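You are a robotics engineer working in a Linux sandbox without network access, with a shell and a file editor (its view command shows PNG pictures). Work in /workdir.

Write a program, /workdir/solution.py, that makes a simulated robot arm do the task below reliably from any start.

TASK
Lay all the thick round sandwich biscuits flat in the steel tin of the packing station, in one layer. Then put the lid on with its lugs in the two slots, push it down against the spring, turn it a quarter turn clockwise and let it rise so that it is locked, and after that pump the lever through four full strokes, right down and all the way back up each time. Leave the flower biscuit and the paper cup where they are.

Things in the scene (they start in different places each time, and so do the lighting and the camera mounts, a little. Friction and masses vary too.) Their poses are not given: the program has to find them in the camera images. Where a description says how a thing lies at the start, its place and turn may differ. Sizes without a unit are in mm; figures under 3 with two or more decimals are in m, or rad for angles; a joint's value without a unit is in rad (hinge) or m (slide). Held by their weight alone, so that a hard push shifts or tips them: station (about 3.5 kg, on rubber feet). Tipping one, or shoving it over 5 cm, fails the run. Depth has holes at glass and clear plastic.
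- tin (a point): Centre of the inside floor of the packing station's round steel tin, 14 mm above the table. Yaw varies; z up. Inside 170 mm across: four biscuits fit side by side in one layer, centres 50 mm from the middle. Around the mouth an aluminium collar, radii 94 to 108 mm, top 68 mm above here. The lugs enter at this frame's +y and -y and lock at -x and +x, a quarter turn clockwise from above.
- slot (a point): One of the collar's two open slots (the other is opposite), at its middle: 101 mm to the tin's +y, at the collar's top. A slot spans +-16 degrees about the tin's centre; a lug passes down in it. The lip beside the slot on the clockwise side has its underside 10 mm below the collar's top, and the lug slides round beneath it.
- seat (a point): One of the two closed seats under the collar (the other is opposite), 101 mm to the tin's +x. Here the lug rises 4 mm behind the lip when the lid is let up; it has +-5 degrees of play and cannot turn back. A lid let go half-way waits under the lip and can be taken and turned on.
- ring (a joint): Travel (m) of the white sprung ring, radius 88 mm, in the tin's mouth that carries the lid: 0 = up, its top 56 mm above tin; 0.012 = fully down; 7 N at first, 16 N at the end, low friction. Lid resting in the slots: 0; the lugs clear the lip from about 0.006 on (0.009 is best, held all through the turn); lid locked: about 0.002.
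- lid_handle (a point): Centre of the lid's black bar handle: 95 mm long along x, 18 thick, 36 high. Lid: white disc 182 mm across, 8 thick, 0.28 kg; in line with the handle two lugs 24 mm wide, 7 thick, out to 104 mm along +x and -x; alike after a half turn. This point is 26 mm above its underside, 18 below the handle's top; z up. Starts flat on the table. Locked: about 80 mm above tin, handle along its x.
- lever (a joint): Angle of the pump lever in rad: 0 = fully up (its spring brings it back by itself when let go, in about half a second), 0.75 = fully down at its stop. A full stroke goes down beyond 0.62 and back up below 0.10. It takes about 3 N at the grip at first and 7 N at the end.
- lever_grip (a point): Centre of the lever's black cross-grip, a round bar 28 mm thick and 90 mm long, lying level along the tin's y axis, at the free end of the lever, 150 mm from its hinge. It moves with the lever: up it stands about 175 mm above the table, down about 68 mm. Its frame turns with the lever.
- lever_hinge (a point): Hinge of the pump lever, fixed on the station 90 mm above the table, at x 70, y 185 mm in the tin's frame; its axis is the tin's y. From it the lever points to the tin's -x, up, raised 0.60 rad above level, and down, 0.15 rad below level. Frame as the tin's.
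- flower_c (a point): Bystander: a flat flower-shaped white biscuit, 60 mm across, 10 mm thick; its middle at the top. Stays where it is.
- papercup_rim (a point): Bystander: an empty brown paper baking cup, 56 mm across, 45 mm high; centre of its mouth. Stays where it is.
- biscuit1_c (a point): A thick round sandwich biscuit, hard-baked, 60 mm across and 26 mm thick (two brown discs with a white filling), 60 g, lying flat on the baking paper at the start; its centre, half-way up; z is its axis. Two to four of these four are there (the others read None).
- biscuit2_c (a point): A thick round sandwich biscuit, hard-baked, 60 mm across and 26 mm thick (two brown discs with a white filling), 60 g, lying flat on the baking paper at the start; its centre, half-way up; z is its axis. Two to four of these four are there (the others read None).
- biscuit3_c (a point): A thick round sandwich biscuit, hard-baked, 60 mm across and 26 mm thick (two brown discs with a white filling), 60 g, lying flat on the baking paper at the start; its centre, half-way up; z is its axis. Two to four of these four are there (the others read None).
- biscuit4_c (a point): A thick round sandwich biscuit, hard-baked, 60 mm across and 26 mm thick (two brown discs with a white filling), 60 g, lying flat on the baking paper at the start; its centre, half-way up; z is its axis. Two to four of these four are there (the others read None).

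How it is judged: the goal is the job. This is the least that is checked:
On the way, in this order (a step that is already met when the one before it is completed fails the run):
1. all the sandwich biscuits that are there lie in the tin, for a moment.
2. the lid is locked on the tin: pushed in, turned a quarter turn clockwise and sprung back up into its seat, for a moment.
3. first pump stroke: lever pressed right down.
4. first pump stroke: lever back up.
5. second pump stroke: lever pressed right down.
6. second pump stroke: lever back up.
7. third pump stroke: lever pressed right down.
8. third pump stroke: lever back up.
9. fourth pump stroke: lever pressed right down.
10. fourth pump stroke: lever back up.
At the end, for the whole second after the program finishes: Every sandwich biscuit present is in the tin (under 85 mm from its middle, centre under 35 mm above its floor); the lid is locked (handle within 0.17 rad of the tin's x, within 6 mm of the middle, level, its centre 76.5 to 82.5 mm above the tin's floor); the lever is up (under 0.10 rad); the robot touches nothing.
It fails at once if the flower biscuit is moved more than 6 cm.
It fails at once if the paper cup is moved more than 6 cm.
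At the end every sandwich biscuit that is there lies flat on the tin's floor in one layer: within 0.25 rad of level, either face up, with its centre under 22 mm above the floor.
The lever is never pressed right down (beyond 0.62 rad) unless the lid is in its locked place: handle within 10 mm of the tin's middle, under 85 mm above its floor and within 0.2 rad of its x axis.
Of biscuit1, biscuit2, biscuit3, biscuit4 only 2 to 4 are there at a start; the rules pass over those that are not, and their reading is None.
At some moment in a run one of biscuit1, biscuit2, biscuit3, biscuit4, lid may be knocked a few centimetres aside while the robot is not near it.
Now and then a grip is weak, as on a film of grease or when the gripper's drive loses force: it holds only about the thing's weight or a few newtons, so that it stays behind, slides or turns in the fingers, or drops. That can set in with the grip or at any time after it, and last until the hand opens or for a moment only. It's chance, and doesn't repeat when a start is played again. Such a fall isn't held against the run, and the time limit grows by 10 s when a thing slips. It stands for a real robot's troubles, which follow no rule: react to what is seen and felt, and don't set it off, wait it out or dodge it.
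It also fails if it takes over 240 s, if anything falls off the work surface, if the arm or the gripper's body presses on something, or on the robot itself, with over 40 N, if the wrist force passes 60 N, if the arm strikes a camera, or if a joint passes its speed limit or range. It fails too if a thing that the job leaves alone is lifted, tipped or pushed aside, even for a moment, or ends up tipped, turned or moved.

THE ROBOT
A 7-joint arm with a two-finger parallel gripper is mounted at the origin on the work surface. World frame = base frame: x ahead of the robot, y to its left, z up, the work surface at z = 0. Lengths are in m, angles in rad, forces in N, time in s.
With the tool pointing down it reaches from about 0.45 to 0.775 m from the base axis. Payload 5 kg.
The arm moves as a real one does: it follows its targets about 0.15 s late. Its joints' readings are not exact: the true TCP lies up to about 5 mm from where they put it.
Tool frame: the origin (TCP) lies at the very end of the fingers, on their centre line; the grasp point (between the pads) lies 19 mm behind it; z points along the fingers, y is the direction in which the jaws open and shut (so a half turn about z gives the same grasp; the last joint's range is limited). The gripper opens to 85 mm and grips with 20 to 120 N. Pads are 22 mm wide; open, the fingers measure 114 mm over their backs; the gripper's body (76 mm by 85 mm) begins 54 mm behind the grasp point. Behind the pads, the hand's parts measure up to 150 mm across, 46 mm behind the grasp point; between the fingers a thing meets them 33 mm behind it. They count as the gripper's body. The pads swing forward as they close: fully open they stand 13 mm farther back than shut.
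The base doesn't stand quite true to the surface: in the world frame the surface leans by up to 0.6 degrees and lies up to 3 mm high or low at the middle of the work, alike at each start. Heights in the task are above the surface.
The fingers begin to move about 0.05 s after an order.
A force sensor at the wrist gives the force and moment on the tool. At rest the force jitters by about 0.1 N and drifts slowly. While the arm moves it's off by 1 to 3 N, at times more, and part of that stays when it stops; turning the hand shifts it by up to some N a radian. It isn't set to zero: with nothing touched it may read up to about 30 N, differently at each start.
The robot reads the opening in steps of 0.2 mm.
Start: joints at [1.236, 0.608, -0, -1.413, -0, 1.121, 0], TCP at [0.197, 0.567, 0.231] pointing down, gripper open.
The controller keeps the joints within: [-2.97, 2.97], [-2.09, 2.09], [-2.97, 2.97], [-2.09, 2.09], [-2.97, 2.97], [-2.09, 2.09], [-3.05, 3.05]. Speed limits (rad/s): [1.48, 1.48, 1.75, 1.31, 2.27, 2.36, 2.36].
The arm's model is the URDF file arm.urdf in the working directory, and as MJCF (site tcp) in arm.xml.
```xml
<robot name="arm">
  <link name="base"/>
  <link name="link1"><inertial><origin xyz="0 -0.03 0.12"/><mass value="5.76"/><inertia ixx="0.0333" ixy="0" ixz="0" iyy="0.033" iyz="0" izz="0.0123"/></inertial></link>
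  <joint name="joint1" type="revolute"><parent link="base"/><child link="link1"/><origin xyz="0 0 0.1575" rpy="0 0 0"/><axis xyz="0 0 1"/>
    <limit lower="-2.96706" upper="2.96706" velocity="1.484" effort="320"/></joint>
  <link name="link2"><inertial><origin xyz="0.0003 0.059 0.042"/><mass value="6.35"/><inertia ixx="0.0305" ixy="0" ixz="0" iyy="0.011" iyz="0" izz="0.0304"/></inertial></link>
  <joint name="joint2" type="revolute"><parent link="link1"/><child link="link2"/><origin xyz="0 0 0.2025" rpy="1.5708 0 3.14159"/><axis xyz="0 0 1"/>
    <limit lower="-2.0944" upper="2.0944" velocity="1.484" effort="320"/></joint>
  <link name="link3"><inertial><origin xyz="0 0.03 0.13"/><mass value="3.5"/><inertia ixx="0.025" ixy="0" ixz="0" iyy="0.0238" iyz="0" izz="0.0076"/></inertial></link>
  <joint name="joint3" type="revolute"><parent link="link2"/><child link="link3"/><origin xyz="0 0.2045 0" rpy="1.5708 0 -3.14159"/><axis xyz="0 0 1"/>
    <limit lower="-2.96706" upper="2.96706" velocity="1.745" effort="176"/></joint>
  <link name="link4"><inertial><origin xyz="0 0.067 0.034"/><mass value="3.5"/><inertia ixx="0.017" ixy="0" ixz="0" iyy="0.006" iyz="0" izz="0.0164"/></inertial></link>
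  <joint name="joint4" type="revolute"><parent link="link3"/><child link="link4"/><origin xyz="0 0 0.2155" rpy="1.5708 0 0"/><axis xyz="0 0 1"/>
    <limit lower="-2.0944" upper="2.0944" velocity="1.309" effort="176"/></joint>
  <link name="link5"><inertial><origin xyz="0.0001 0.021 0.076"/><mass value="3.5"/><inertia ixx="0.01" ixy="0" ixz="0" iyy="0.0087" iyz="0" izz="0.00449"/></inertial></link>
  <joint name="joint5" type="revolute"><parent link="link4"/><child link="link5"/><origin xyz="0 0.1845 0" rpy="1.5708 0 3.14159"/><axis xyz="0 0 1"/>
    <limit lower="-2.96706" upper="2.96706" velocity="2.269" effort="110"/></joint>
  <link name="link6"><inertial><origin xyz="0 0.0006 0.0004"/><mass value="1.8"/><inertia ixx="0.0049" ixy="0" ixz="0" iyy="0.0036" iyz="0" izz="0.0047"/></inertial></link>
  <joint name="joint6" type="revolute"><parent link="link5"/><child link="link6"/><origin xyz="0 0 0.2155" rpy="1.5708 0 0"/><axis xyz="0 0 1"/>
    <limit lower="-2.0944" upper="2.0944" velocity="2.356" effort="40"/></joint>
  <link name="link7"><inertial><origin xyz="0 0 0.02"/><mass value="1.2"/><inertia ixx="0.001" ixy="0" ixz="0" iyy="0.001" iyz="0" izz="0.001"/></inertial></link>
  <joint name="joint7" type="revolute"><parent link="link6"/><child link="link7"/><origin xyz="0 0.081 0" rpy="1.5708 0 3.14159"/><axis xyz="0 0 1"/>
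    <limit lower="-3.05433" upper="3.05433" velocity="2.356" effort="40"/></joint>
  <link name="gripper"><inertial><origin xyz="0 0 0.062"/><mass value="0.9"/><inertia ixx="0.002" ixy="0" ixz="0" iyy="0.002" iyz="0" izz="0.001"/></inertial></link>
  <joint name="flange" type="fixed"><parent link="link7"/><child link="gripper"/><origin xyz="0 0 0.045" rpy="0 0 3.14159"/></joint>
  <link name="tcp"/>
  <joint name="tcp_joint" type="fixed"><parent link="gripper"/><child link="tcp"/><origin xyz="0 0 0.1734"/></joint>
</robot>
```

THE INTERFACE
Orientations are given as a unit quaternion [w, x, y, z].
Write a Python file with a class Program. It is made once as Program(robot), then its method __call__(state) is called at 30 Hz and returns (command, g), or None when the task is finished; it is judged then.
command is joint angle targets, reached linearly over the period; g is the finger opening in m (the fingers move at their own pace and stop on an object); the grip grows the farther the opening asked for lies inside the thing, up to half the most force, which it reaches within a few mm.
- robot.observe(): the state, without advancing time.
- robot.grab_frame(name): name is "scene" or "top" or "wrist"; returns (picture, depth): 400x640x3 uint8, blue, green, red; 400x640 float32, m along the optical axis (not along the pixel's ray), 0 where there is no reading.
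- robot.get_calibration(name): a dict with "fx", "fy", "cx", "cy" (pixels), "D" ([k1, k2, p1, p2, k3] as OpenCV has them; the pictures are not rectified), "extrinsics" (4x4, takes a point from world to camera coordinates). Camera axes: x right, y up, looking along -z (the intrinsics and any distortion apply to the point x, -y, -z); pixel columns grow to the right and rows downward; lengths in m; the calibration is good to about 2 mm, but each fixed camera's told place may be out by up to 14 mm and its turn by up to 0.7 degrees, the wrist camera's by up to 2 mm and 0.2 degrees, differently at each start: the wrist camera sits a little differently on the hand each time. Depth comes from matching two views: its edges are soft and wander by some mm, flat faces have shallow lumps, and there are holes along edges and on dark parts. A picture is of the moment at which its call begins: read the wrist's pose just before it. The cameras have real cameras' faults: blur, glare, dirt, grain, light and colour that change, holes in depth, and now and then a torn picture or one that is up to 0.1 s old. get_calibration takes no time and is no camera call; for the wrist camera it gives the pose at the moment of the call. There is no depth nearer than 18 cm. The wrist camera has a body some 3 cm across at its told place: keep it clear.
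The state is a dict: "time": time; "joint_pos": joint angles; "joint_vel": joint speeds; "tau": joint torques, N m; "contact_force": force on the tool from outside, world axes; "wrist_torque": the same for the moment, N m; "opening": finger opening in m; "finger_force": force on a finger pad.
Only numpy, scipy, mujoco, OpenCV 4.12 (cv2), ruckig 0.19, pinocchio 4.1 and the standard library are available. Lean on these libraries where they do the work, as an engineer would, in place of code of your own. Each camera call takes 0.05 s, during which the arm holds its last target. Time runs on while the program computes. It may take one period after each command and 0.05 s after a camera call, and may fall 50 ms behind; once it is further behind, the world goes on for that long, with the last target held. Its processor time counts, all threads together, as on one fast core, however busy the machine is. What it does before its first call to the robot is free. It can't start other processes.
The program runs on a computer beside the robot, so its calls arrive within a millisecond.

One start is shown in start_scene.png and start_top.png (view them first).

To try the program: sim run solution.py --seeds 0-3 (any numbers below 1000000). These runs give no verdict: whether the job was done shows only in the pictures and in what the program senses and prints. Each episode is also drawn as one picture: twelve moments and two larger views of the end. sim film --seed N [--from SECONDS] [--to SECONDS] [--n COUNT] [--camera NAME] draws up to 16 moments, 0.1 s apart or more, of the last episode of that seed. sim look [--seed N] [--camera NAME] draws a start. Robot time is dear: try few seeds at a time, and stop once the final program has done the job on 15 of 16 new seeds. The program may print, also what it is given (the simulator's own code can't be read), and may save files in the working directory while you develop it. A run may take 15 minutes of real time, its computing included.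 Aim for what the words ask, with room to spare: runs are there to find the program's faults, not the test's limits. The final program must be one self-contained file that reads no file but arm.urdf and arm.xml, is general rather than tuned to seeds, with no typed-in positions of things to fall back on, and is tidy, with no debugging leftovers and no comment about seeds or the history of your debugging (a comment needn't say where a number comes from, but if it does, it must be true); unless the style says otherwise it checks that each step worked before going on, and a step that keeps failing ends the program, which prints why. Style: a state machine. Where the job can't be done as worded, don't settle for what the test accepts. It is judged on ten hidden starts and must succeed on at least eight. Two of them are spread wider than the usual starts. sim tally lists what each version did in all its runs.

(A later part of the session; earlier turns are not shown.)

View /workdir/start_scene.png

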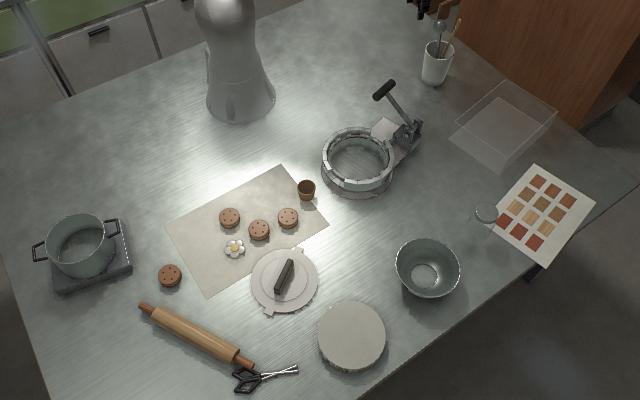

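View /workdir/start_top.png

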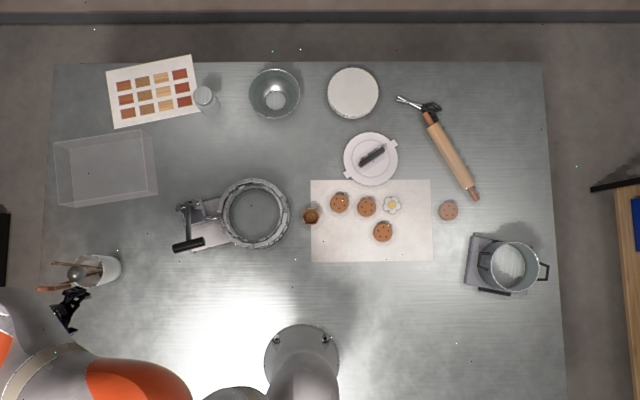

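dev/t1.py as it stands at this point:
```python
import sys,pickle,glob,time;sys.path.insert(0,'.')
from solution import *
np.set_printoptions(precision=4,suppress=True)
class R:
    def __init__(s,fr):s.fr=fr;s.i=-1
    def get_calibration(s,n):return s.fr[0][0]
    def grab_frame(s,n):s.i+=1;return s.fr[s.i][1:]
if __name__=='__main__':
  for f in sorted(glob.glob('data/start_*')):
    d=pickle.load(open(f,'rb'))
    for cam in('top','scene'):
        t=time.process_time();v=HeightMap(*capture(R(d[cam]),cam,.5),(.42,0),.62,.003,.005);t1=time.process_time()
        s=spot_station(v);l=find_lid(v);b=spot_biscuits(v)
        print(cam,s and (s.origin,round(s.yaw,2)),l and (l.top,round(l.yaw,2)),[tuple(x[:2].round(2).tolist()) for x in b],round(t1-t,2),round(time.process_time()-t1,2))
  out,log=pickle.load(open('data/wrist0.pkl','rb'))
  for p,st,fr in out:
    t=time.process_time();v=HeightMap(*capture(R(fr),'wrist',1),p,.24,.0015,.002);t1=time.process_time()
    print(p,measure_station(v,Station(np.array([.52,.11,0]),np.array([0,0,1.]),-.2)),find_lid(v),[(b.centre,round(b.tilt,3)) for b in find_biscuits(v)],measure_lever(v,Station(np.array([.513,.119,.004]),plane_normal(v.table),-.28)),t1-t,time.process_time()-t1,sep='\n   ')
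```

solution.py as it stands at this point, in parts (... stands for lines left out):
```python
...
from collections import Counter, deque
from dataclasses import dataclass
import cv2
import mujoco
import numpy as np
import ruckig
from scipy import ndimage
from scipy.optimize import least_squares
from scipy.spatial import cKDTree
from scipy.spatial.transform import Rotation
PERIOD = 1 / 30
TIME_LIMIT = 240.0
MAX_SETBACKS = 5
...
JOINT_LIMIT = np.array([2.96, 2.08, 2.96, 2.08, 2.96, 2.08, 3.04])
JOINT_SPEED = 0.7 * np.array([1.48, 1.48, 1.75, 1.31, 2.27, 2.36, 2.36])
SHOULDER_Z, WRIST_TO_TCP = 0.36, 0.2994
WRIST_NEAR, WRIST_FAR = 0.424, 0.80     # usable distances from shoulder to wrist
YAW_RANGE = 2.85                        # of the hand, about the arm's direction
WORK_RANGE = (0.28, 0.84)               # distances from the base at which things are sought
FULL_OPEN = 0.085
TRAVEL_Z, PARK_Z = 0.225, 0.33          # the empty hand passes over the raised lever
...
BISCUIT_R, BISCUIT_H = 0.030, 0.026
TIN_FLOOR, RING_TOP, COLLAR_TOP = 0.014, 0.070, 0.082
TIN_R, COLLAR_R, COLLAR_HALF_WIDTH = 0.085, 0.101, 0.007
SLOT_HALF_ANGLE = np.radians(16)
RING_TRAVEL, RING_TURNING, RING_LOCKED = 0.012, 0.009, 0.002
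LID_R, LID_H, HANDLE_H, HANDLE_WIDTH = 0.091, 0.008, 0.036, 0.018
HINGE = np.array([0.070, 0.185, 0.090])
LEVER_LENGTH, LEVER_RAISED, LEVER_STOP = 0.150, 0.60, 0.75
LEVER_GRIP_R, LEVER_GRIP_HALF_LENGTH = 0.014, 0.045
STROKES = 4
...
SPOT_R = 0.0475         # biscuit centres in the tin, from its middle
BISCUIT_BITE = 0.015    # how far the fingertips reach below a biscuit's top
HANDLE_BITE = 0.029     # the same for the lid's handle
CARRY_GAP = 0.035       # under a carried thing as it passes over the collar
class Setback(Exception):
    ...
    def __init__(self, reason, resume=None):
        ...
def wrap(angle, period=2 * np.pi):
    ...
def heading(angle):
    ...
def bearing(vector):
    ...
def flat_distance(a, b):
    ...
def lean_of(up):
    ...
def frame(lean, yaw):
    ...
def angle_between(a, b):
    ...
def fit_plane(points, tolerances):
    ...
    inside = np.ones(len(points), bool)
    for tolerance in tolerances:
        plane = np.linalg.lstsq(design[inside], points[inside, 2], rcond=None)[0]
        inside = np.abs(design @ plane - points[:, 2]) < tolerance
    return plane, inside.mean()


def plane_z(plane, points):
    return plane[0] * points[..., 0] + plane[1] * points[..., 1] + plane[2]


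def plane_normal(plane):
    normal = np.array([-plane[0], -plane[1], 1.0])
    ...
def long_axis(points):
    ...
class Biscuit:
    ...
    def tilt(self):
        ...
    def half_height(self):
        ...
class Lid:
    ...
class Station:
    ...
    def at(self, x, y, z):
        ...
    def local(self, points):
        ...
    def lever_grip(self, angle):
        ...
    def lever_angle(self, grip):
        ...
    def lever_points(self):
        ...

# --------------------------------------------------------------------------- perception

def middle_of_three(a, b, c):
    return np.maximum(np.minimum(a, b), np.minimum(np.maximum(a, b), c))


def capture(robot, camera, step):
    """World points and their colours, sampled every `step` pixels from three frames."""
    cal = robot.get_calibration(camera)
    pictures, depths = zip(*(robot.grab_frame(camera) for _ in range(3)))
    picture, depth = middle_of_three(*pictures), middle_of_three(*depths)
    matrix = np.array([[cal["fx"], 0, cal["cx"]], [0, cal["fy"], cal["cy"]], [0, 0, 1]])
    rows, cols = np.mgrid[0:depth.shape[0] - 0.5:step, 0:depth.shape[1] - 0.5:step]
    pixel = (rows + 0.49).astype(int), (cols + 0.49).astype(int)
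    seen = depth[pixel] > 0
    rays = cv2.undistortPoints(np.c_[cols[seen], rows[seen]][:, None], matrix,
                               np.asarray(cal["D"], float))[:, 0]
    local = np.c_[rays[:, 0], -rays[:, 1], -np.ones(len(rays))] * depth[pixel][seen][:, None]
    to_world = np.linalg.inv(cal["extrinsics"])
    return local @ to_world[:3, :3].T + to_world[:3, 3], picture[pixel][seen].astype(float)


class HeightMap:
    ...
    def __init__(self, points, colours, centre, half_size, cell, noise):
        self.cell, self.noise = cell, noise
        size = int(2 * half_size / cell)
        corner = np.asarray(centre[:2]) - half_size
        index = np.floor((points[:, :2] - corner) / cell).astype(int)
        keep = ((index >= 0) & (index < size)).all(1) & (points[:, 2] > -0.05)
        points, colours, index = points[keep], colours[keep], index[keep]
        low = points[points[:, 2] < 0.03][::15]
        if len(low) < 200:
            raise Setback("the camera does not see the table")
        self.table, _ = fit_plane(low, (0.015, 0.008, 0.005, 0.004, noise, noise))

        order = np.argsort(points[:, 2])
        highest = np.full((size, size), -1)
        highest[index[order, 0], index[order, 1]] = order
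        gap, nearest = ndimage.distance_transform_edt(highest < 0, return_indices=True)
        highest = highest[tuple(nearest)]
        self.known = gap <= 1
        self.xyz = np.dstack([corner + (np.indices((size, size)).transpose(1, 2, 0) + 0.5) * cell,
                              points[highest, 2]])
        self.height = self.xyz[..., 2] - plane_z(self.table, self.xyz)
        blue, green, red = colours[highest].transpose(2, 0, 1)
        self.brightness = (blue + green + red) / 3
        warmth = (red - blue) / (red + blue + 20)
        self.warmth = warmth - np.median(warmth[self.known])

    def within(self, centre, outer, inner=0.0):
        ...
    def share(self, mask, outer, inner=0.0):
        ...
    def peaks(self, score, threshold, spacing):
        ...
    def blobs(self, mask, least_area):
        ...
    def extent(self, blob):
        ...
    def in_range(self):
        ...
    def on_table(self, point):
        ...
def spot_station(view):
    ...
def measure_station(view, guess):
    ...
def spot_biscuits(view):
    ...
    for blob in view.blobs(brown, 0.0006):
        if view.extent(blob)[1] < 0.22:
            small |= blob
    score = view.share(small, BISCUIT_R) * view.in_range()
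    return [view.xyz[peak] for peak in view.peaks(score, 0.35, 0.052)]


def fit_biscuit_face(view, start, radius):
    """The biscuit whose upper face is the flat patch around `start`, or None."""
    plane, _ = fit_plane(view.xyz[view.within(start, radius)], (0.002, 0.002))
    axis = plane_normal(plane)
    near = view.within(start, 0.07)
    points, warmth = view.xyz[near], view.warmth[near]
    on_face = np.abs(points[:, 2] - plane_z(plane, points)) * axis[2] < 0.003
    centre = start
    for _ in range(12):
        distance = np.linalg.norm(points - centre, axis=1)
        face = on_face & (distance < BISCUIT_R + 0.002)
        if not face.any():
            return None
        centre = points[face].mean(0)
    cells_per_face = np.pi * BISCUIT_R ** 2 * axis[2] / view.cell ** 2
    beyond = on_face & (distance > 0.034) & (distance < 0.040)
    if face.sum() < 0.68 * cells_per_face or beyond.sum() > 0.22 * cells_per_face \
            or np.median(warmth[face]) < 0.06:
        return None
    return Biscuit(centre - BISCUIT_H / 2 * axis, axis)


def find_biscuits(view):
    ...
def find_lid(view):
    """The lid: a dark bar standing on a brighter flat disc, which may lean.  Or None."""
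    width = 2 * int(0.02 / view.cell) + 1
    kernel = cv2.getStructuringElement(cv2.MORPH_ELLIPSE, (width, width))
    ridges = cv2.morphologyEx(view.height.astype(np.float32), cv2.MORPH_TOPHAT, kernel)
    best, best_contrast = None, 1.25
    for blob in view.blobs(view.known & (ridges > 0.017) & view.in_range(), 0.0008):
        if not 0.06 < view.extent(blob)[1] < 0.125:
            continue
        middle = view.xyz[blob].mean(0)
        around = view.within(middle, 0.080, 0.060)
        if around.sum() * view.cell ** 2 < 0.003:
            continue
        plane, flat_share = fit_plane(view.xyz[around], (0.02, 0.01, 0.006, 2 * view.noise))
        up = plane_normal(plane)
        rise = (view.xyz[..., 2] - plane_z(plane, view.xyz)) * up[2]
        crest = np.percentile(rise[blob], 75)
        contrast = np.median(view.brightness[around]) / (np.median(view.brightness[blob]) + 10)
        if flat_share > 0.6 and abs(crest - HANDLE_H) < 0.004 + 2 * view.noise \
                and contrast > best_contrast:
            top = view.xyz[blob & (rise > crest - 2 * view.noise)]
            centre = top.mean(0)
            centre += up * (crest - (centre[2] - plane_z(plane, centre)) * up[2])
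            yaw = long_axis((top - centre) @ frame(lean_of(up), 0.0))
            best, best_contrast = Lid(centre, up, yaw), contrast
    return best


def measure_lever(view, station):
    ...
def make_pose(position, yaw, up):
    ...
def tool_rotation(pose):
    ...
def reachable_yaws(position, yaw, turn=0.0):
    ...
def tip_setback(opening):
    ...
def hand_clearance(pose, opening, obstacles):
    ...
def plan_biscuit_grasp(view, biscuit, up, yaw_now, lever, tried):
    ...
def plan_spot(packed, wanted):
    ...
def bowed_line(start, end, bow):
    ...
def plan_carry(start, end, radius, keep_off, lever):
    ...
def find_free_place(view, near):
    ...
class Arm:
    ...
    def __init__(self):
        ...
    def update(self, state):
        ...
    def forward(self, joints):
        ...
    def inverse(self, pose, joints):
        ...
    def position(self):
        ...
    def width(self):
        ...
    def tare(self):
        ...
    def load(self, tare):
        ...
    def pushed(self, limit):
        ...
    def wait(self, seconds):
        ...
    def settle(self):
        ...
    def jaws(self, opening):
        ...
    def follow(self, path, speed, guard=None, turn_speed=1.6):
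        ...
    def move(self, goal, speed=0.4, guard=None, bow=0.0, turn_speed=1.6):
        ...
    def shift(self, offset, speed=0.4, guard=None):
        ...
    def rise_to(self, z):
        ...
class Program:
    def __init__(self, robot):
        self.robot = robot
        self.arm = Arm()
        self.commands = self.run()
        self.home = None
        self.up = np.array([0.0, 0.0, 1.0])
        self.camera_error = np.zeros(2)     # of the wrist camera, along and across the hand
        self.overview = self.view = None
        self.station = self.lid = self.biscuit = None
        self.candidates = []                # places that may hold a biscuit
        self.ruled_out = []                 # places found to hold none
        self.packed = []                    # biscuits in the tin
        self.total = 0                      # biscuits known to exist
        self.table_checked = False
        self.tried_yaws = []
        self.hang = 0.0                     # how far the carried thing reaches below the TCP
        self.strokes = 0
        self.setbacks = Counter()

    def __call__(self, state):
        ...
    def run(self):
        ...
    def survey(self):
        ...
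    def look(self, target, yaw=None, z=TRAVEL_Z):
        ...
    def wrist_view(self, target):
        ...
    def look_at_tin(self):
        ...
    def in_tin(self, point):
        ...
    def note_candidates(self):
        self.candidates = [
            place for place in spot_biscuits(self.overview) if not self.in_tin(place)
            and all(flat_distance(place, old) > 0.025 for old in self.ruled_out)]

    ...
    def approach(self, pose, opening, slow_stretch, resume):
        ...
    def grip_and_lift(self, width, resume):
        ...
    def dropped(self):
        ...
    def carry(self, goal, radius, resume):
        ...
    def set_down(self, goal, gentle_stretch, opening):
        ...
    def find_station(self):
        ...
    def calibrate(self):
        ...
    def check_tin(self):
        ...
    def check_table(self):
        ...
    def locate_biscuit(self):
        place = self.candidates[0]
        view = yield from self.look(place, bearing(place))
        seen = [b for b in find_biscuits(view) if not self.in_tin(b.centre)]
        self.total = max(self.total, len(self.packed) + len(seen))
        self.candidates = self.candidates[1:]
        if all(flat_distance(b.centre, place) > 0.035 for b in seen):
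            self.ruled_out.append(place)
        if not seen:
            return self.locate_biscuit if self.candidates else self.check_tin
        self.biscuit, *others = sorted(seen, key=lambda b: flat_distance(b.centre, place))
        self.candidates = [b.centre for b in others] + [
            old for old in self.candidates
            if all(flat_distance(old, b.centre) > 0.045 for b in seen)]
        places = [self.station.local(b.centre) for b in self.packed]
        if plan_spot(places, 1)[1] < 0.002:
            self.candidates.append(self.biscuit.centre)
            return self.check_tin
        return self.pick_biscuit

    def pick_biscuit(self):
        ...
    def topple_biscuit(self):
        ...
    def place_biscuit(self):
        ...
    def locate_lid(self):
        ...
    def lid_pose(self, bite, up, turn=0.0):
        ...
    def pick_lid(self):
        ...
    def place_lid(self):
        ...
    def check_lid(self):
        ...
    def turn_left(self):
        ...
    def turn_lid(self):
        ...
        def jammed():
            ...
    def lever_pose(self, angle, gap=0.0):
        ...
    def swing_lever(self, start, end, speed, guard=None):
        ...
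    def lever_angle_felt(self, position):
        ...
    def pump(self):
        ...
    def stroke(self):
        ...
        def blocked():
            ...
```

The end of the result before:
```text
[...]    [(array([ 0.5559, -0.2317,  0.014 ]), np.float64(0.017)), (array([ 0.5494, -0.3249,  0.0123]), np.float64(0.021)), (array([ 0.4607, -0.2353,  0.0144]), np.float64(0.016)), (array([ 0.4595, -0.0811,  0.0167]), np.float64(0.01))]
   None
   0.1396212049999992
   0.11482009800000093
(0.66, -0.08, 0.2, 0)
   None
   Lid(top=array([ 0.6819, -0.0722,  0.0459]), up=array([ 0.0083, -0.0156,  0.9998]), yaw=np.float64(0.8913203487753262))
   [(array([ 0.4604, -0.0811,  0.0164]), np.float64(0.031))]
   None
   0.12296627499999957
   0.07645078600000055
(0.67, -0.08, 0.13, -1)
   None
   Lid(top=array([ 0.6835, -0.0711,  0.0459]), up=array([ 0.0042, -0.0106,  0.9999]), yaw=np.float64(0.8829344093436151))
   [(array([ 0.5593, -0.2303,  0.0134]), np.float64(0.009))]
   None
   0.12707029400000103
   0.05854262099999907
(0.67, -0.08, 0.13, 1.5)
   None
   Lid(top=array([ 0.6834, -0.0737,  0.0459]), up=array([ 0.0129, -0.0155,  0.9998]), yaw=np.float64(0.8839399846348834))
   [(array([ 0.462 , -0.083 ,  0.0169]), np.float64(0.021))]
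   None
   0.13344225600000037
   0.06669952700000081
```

```bash
cd /workdir; cat > dev/t2.py <<'E'
from t1 import *
out,log=pickle.load(open('data/wrist0.pkl','rb'))
ims=[]
for p,st,fr in out[:6]:
    v=HeightMap(*capture(R(fr),'wrist',1),p,.24,.0015,.002);print(v.table)
    h=cv2.applyColorMap(np.clip((v.height+.01)/.11*255,0,255).astype('u1'),cv2.COLORMAP_TURBO);h[~v.known]=0
    ims.append(cv2.resize(h[::-1,::-1],None,fx=2,fy=2,interpolation=0))
cv2.imwrite('/tmp/m.png',np.vstack([np.hstack(ims[:3]),np.hstack(ims[3:])]))
E
python dev/t2.py
```

View /tmp/m.png

```text
[-0.0098  0.0116  0.0075]
[ 0.0243  0.0182 -0.0048]
[-0.0125  0.0071  0.0093]
[-0.0058  0.0096  0.0057]
[-0.0092  0.0155  0.0096]
[-0.0098  0.0159  0.01  ]
```

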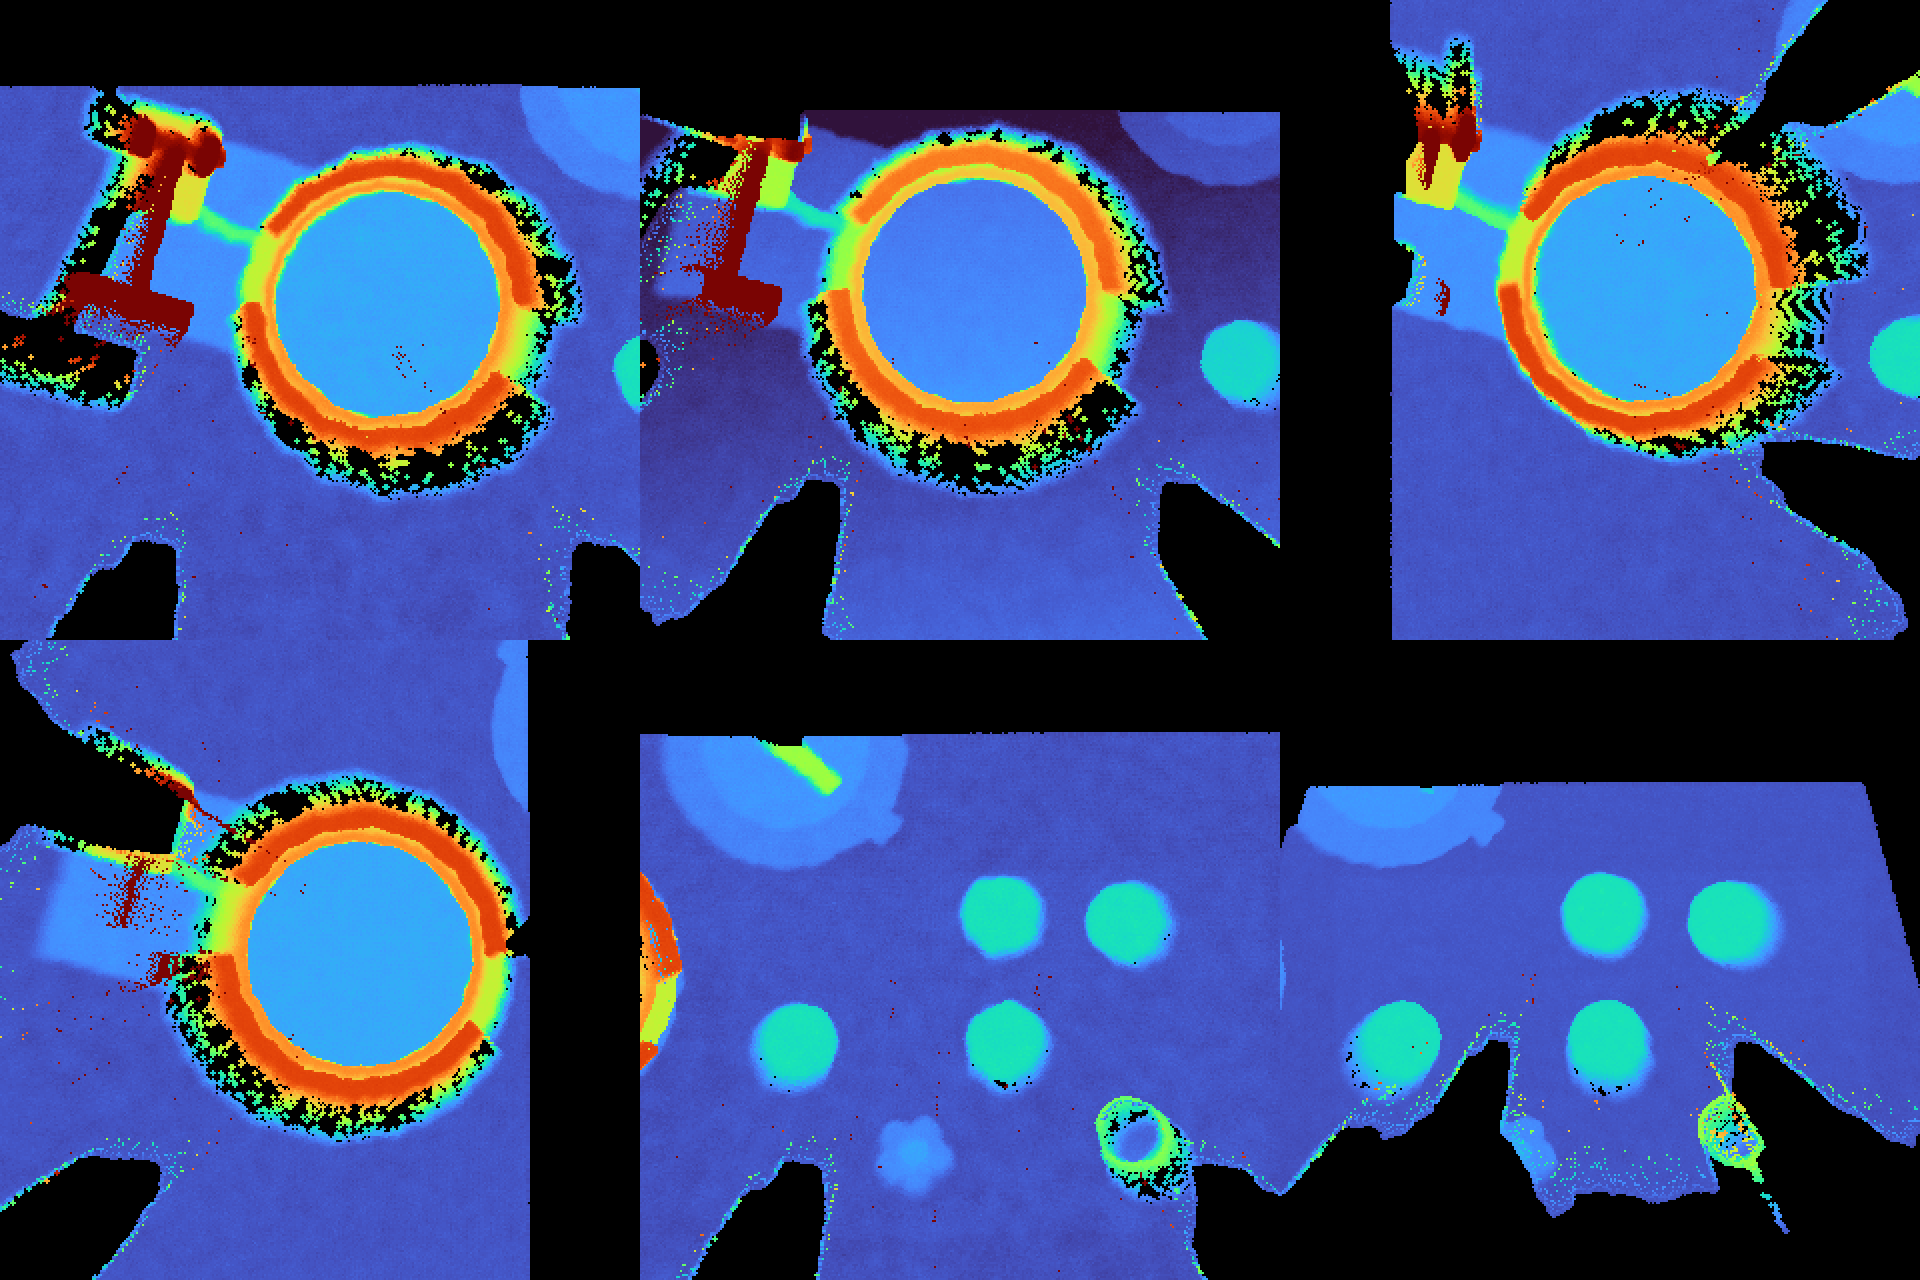

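```bash
cd /workdir; cat > dev/p1.py <<'E'
s=open('solution.py').read()
def rep(a,b):
    global s
    assert s.count(a)==1,(s.count(a),a)
    s=s.replace(a,b)
rep('''def plane_z(''','''def fit_table(points, noise):
    """The nearly level plane that has most points on it and hardly any beneath it."""
    design = np.c_[points[:, :2], np.ones(len(points))]
    triples = np.random.default_rng(0).integers(len(points), size=(300, 3))
    planes = (np.linalg.pinv(design[triples]) @ points[triples, 2:])[..., 0]
    above = points[:, 2] - planes @ design.T
    votes = (np.abs(above) < noise).sum(1) - 4 * (above < -2 * noise).sum(1)
    votes[np.hypot(planes[:, 0], planes[:, 1]) > 0.04] = -5 * len(points)
    return fit_plane(points[np.abs(above[votes.argmax()]) < 1.5 * noise], (noise, noise))[0]


def plane_z(''')
rep('''        low = points[points[:, 2] < 0.03][::15]
        if len(low) < 200:
            raise Setback("the camera does not see the table")
        self.table, _ = fit_plane(low, (0.015, 0.008, 0.005, 0.004, noise, noise))
''','''        low = points[points[:, 2] < 0.04]
        if len(low) < 3000:
            raise Setback("the camera does not see the table")
        self.table = fit_table(low[::len(low) // 3000], noise)
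''')
rep('''def capture(''','''def warmth_of(colours):
    """How much redder than blue a colour is: about 0 for grey, 0.3 for a biscuit."""
    blue, red = colours[..., 0].astype(float), colours[..., 2].astype(float)
    return (red - blue) / (red + blue + 20)


def drop_stray_depth(picture, depth):
    """Blank the readings that float beside the fingers and behind the edges of things.

    The cup's thin wall is all edge, so steep readings are kept where they are brown."""
    holes = ndimage.label(depth == 0)[0]
    fingers = np.isin(holes, holes[-1]) & (holes > 0)
    fingers = cv2.morphologyEx(fingers.astype(np.uint8), cv2.MORPH_OPEN, np.ones((7, 7)))
    beside_fingers = cv2.dilate(fingers, np.ones((17, 17))) > 0
    window = np.ones((3, 3))
    step = cv2.dilate(depth, window) - cv2.erode(np.where(depth > 0, depth, np.inf), window)
    steep = (step > 0.04 * depth) & (warmth_of(picture) < 0.2)
    return np.where(beside_fingers | steep, 0, depth)


def capture(''')
rep('''    matrix = np.array([[cal''','''    if camera == "wrist":
        depth = drop_stray_depth(picture, depth)
    matrix = np.array([[cal''')
rep('''        blue, green, red = colours[highest].transpose(2, 0, 1)
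        self.brightness = (blue + green + red) / 3
        warmth = (red - blue) / (red + blue + 20)
''','''        self.brightness = colours[highest].mean(2)
        warmth = warmth_of(colours[highest])
''')
rep('''        if not 0.06 < view.extent(blob)[1] < 0.125:
            continue
''','''        width, length = view.extent(blob)
        if not 0.07 < length < 0.125 or width > 0.45 * length \\
                or np.median(view.warmth[blob]) > 0.2:
            continue
''')
rep('''    width = 2 * int(0.02 / view.cell) + 1
    kernel = cv2.getStructuringElement(cv2.MORPH_ELLIPSE, (width, width))''','''    size = 2 * int(0.02 / view.cell) + 1
    kernel = cv2.getStructuringElement(cv2.MORPH_ELLIPSE, (size, size))''')
rep('''        self.candidates = [
            place for place in spot_biscuits(self.overview) if not self.in_tin(place)
            and all(flat_distance(place, old) > 0.025 for old in self.ruled_out)]
''','''        lid = find_lid(self.overview)
        self.candidates = [
            place for place in spot_biscuits(self.overview) if not self.in_tin(place)
            and (lid is None or flat_distance(place, lid.top) > 0.045)
            and all(flat_distance(place, old) > 0.025 for old in self.ruled_out)]
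''')
rep('''        view = yield from self.look(place, bearing(place))
        seen =''','''        view = yield from self.look(place, bearing(place) + 0.5 * self.setbacks["locate_biscuit"])
        seen =''')
rep('''        self.candidates = self.candidates[1:]
        if all(flat_distance(b.centre, place) > 0.035 for b in seen):
            self.ruled_out.append(place)
''','''        if all(flat_distance(b.centre, place) > 0.035 for b in seen):
            if holds_brown_lump(view, place) and self.setbacks["locate_biscuit"] < 2:
                raise Setback("a brown thing is not recognised; looking from another side")
            self.ruled_out.append(place)
        self.candidates.pop(0)
''')
rep('''def fit_biscuit_face(''','''def holds_brown_lump(view, place):
    """Whether something brown and solid, so not the hollow cup, is at a place."""
    solid = view.known & (view.warmth > 0.06) & (view.height > 0.015)
    return (view.share(solid, 0.021)[view.within(place, 0.025)] > 0.93).any()


def fit_biscuit_face(''')
open('solution.py','w').write(s)
E
python dev/p1.py; OMP_NUM_THREADS=1 python dev/t1.py | grep -v '^   None'; python dev/t2.py
```

View /tmp/m.png

```text
top (array([0.5275, 0.1165, 0.0023]), np.float64(-0.28)) (array([ 0.695 , -0.0763,  0.0412]), np.float64(0.91)) [(0.55, -0.33), (0.56, -0.24), (0.47, -0.08), (0.47, -0.24), (0.4, -0.34)] 0.59 0.14
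scene (array([0.5035, 0.1255, 0.0222]), np.float64(-0.28)) None [(0.55, -0.23), (0.54, -0.33), (0.45, -0.08), (0.45, -0.23), (0.38, -0.33)] 0.48 0.13
top (array([0.5335, 0.1435, 0.0071]), np.float64(-0.28)) (array([ 0.7026, -0.0831,  0.0477]), np.float64(0.87)) [(0.36, -0.28), (0.56, -0.19), (0.47, -0.11)] 0.47 0.13
scene (array([0.5095, 0.1615, 0.0067]), np.float64(-0.21)) None [(0.46, -0.09), (0.34, -0.26), (0.36, -0.15), (0.54, -0.17), (0.68, -0.08)] 0.44 0.13
top (array([0.4915, 0.1615, 0.0028]), np.float64(0.03)) None [(0.53, -0.11), (0.41, -0.41), (0.64, -0.23), (0.5, -0.24)] 0.42 0.12
scene (array([ 0.4855,  0.1705, -0.0013]), np.float64(0.03)) (array([ 0.6525, -0.2204,  0.0405]), np.float64(1.07)) [(0.42, -0.39), (0.53, -0.1), (0.49, -0.22), (0.65, -0.22)] 0.45 0.15
top (array([ 0.5275,  0.2035, -0.0073]), np.float64(-0.21)) (array([ 0.6276, -0.1369,  0.0295]), np.float64(-2.38)) [(0.58, -0.36), (0.36, -0.32), (0.48, -0.29), (0.63, -0.14), (0.39, -0.23)] 0.48 0.15
scene (array([0.5125, 0.2065, 0.0185]), np.float64(-0.24)) (array([ 0.6345, -0.1349,  0.0527]), np.float64(-2.39)) [(0.59, -0.35), (0.48, -0.29), (0.37, -0.33), (0.38, -0.23), (0.62, -0.14)] 0.46 0.17
top (array([ 0.5365,  0.1795, -0.0056]), np.float64(0.24)) (array([ 0.558 , -0.1243,  0.031 ]), np.float64(-2.47)) [(0.36, -0.21), (0.51, -0.39), (0.52, -0.27)] 0.42 0.1
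scene (array([ 0.5395,  0.1705, -0.0033]), np.float64(0.31)) (array([0.7925, 0.0767, 0.052 ]), np.float64(1.79)) [(0.52, -0.41), (0.37, -0.23), (0.52, -0.27)] 0.34 0.11
top (array([0.4825, 0.1405, 0.0071]), np.float64(0.21)) (array([ 0.6403, -0.313 ,  0.0409]), np.float64(2.39)) [(0.46, -0.27), (0.49, -0.16), (0.53, -0.08), (0.35, -0.3), (0.65, -0.32), (0.49, -0.39), (0.61, -0.29)] 0.35 0.11
scene (array([ 0.4915,  0.1465, -0.0103]), np.float64(0.21)) (array([ 0.6576, -0.3135,  0.0305]), np.float64(2.39)) [(0.55, -0.08), (0.37, -0.3), (0.47, -0.27), (0.51, -0.16), (0.5, -0.38), (0.65, -0.29)] 0.43 0.15
top (array([ 0.5215,  0.1225, -0.0046]), np.float64(-0.17)) (array([ 0.6456, -0.182 ,  0.0332]), np.float64(1.43)) [(0.49, -0.26), (0.7, -0.05), (0.54, -0.39)] 0.44 0.13
scene (array([0.5095, 0.1225, 0.0035]), np.float64(-0.1)) None [(0.69, -0.05), (0.49, -0.27), (0.53, -0.39)] 0.44 0.14
top (array([ 0.5155,  0.1135, -0.0002]), np.float64(-0.1)) (array([ 0.6629, -0.2296,  0.0408]), np.float64(2.37)) [(0.52, -0.44), (0.58, -0.07), (0.42, -0.34)] 0.46 0.15
scene (array([ 0.5125,  0.1315, -0.0023]), np.float64(-0.07)) (array([ 0.6664, -0.22  ,  0.0357]), np.float64(2.36)) [(0.58, -0.06), (0.52, -0.43), (0.41, -0.33)] 0.52 0.16
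top (array([ 0.4735,  0.0445, -0.0027]), np.float64(-0.1)) (array([ 0.6747, -0.2166,  0.038 ]), np.float64(1.72)) [(0.37, -0.37), (0.52, -0.2), (0.5, -0.33), (0.48, -0.13)] 0.48 0.18
scene (array([0.4645, 0.0595, 0.0164]), np.float64(-0.14)) (array([ 0.6644, -0.2038,  0.0515]), np.float64(1.74)) [(0.37, -0.35), (0.52, -0.19), (0.49, -0.32), (0.47, -0.11)] 0.48 0.14
(0.5, 0.17, 0.33, 0)
   Station(origin=array([0.5123, 0.1193, 0.0038]), up=array([0., 0., 1.]), yaw=np.float64(-0.28726646259971744))
   []
   0.0028466749750478693
   0.10808439900000089
   0.08128060399999981
(0.49, 0.13, 0.24, 0)
   Station(origin=array([0.5126, 0.1187, 0.004 ]), up=array([0., 0., 1.]), yaw=np.float64(-0.27330382858376284))
   [(array([ 0.4599, -0.0793,  0.0146]), np.float64(0.003))]
   0.0011903330920478572
   0.13617947300000033
   0.09933863899999906
(0.49, 0.15, 0.24, 1.57)
   Station(origin=array([0.5137, 0.1175, 0.0039]), up=array([0., 0., 1.]), yaw=np.float64(-0.27679448708775145))
   []
   0.12598635099999989
   0.07490655400000001
(0.51, 0.15, 0.24, -1.57)
   Station(origin=array([0.5144, 0.12  , 0.0041]), up=array([0., 0., 1.]), yaw=np.float64(-0.27330382858376284))
   []
   0.13950659699999868
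   0.07668117500000093
(0.52, -0.2, 0.3, 0)
   [(array([ 0.4586, -0.0794,  0.0166]), np.float64(0.016)), (array([ 0.4592, -0.2336,  0.0145]), np.float64(0.024)), (array([ 0.5486, -0.3238,  0.0121]), np.float64(0.007)), (array([ 0.5545, -0.2308,  0.0137]), np.float64(0.021))]
   0.12667014200000004
   0.06600854300000059
(0.52, -0.23, 0.12, 0)
   [(array([ 0.5559, -0.2316,  0.0139]), np.float64(0.017)), (array([ 0.4606, -0.2352,  0.0144]), np.float64(0.015)), (array([ 0.5494, -0.3249,  0.0123]), np.float64(0.021)), (array([ 0.4594, -0.0811,  0.0167]), np.float64(0.025))]
   0.13819632400000081
   0.1002044669999993
(0.66, -0.08, 0.2, 0)
   Lid(top=array([ 0.6819, -0.0718,  0.0459]), up=array([ 0.0105, -0.0145,  0.9998]), yaw=np.float64(0.8934374113719122))
   [(array([ 0.4637, -0.0814,  0.0163]), np.float64(0.033))]
   0.14909009600000012
   0.06952198300000134
(0.67, -0.08, 0.13, -1)
   Lid(top=array([ 0.6834, -0.071 ,  0.046 ]), up=array([ 0.0043, -0.0132,  0.9999]), yaw=np.float64(0.8834521757721758))
   [(array([ 0.5593, -0.2303,  0.0134]), np.float64(0.009))]
   0.1487107210000005
   0.057500778999999724
(0.67, -0.08, 0.13, 1.5)
   Lid(top=array([ 0.6837, -0.0737,  0.046 ]), up=array([ 0.0125, -0.012 ,  0.9998]), yaw=np.float64(0.881375454682714))
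   [(array([ 0.462 , -0.083 ,  0.0169]), np.float64(0.022))]
   0.11535411100000026
   0.04810957800000004
[-0.0098  0.0116  0.0075]
[-0.0091  0.0114  0.0072]
[-0.0127  0.0074  0.0094]
[-0.006   0.0096  0.0057]
[-0.0094  0.0155  0.0097]
[-0.0096  0.0159  0.0099]
```

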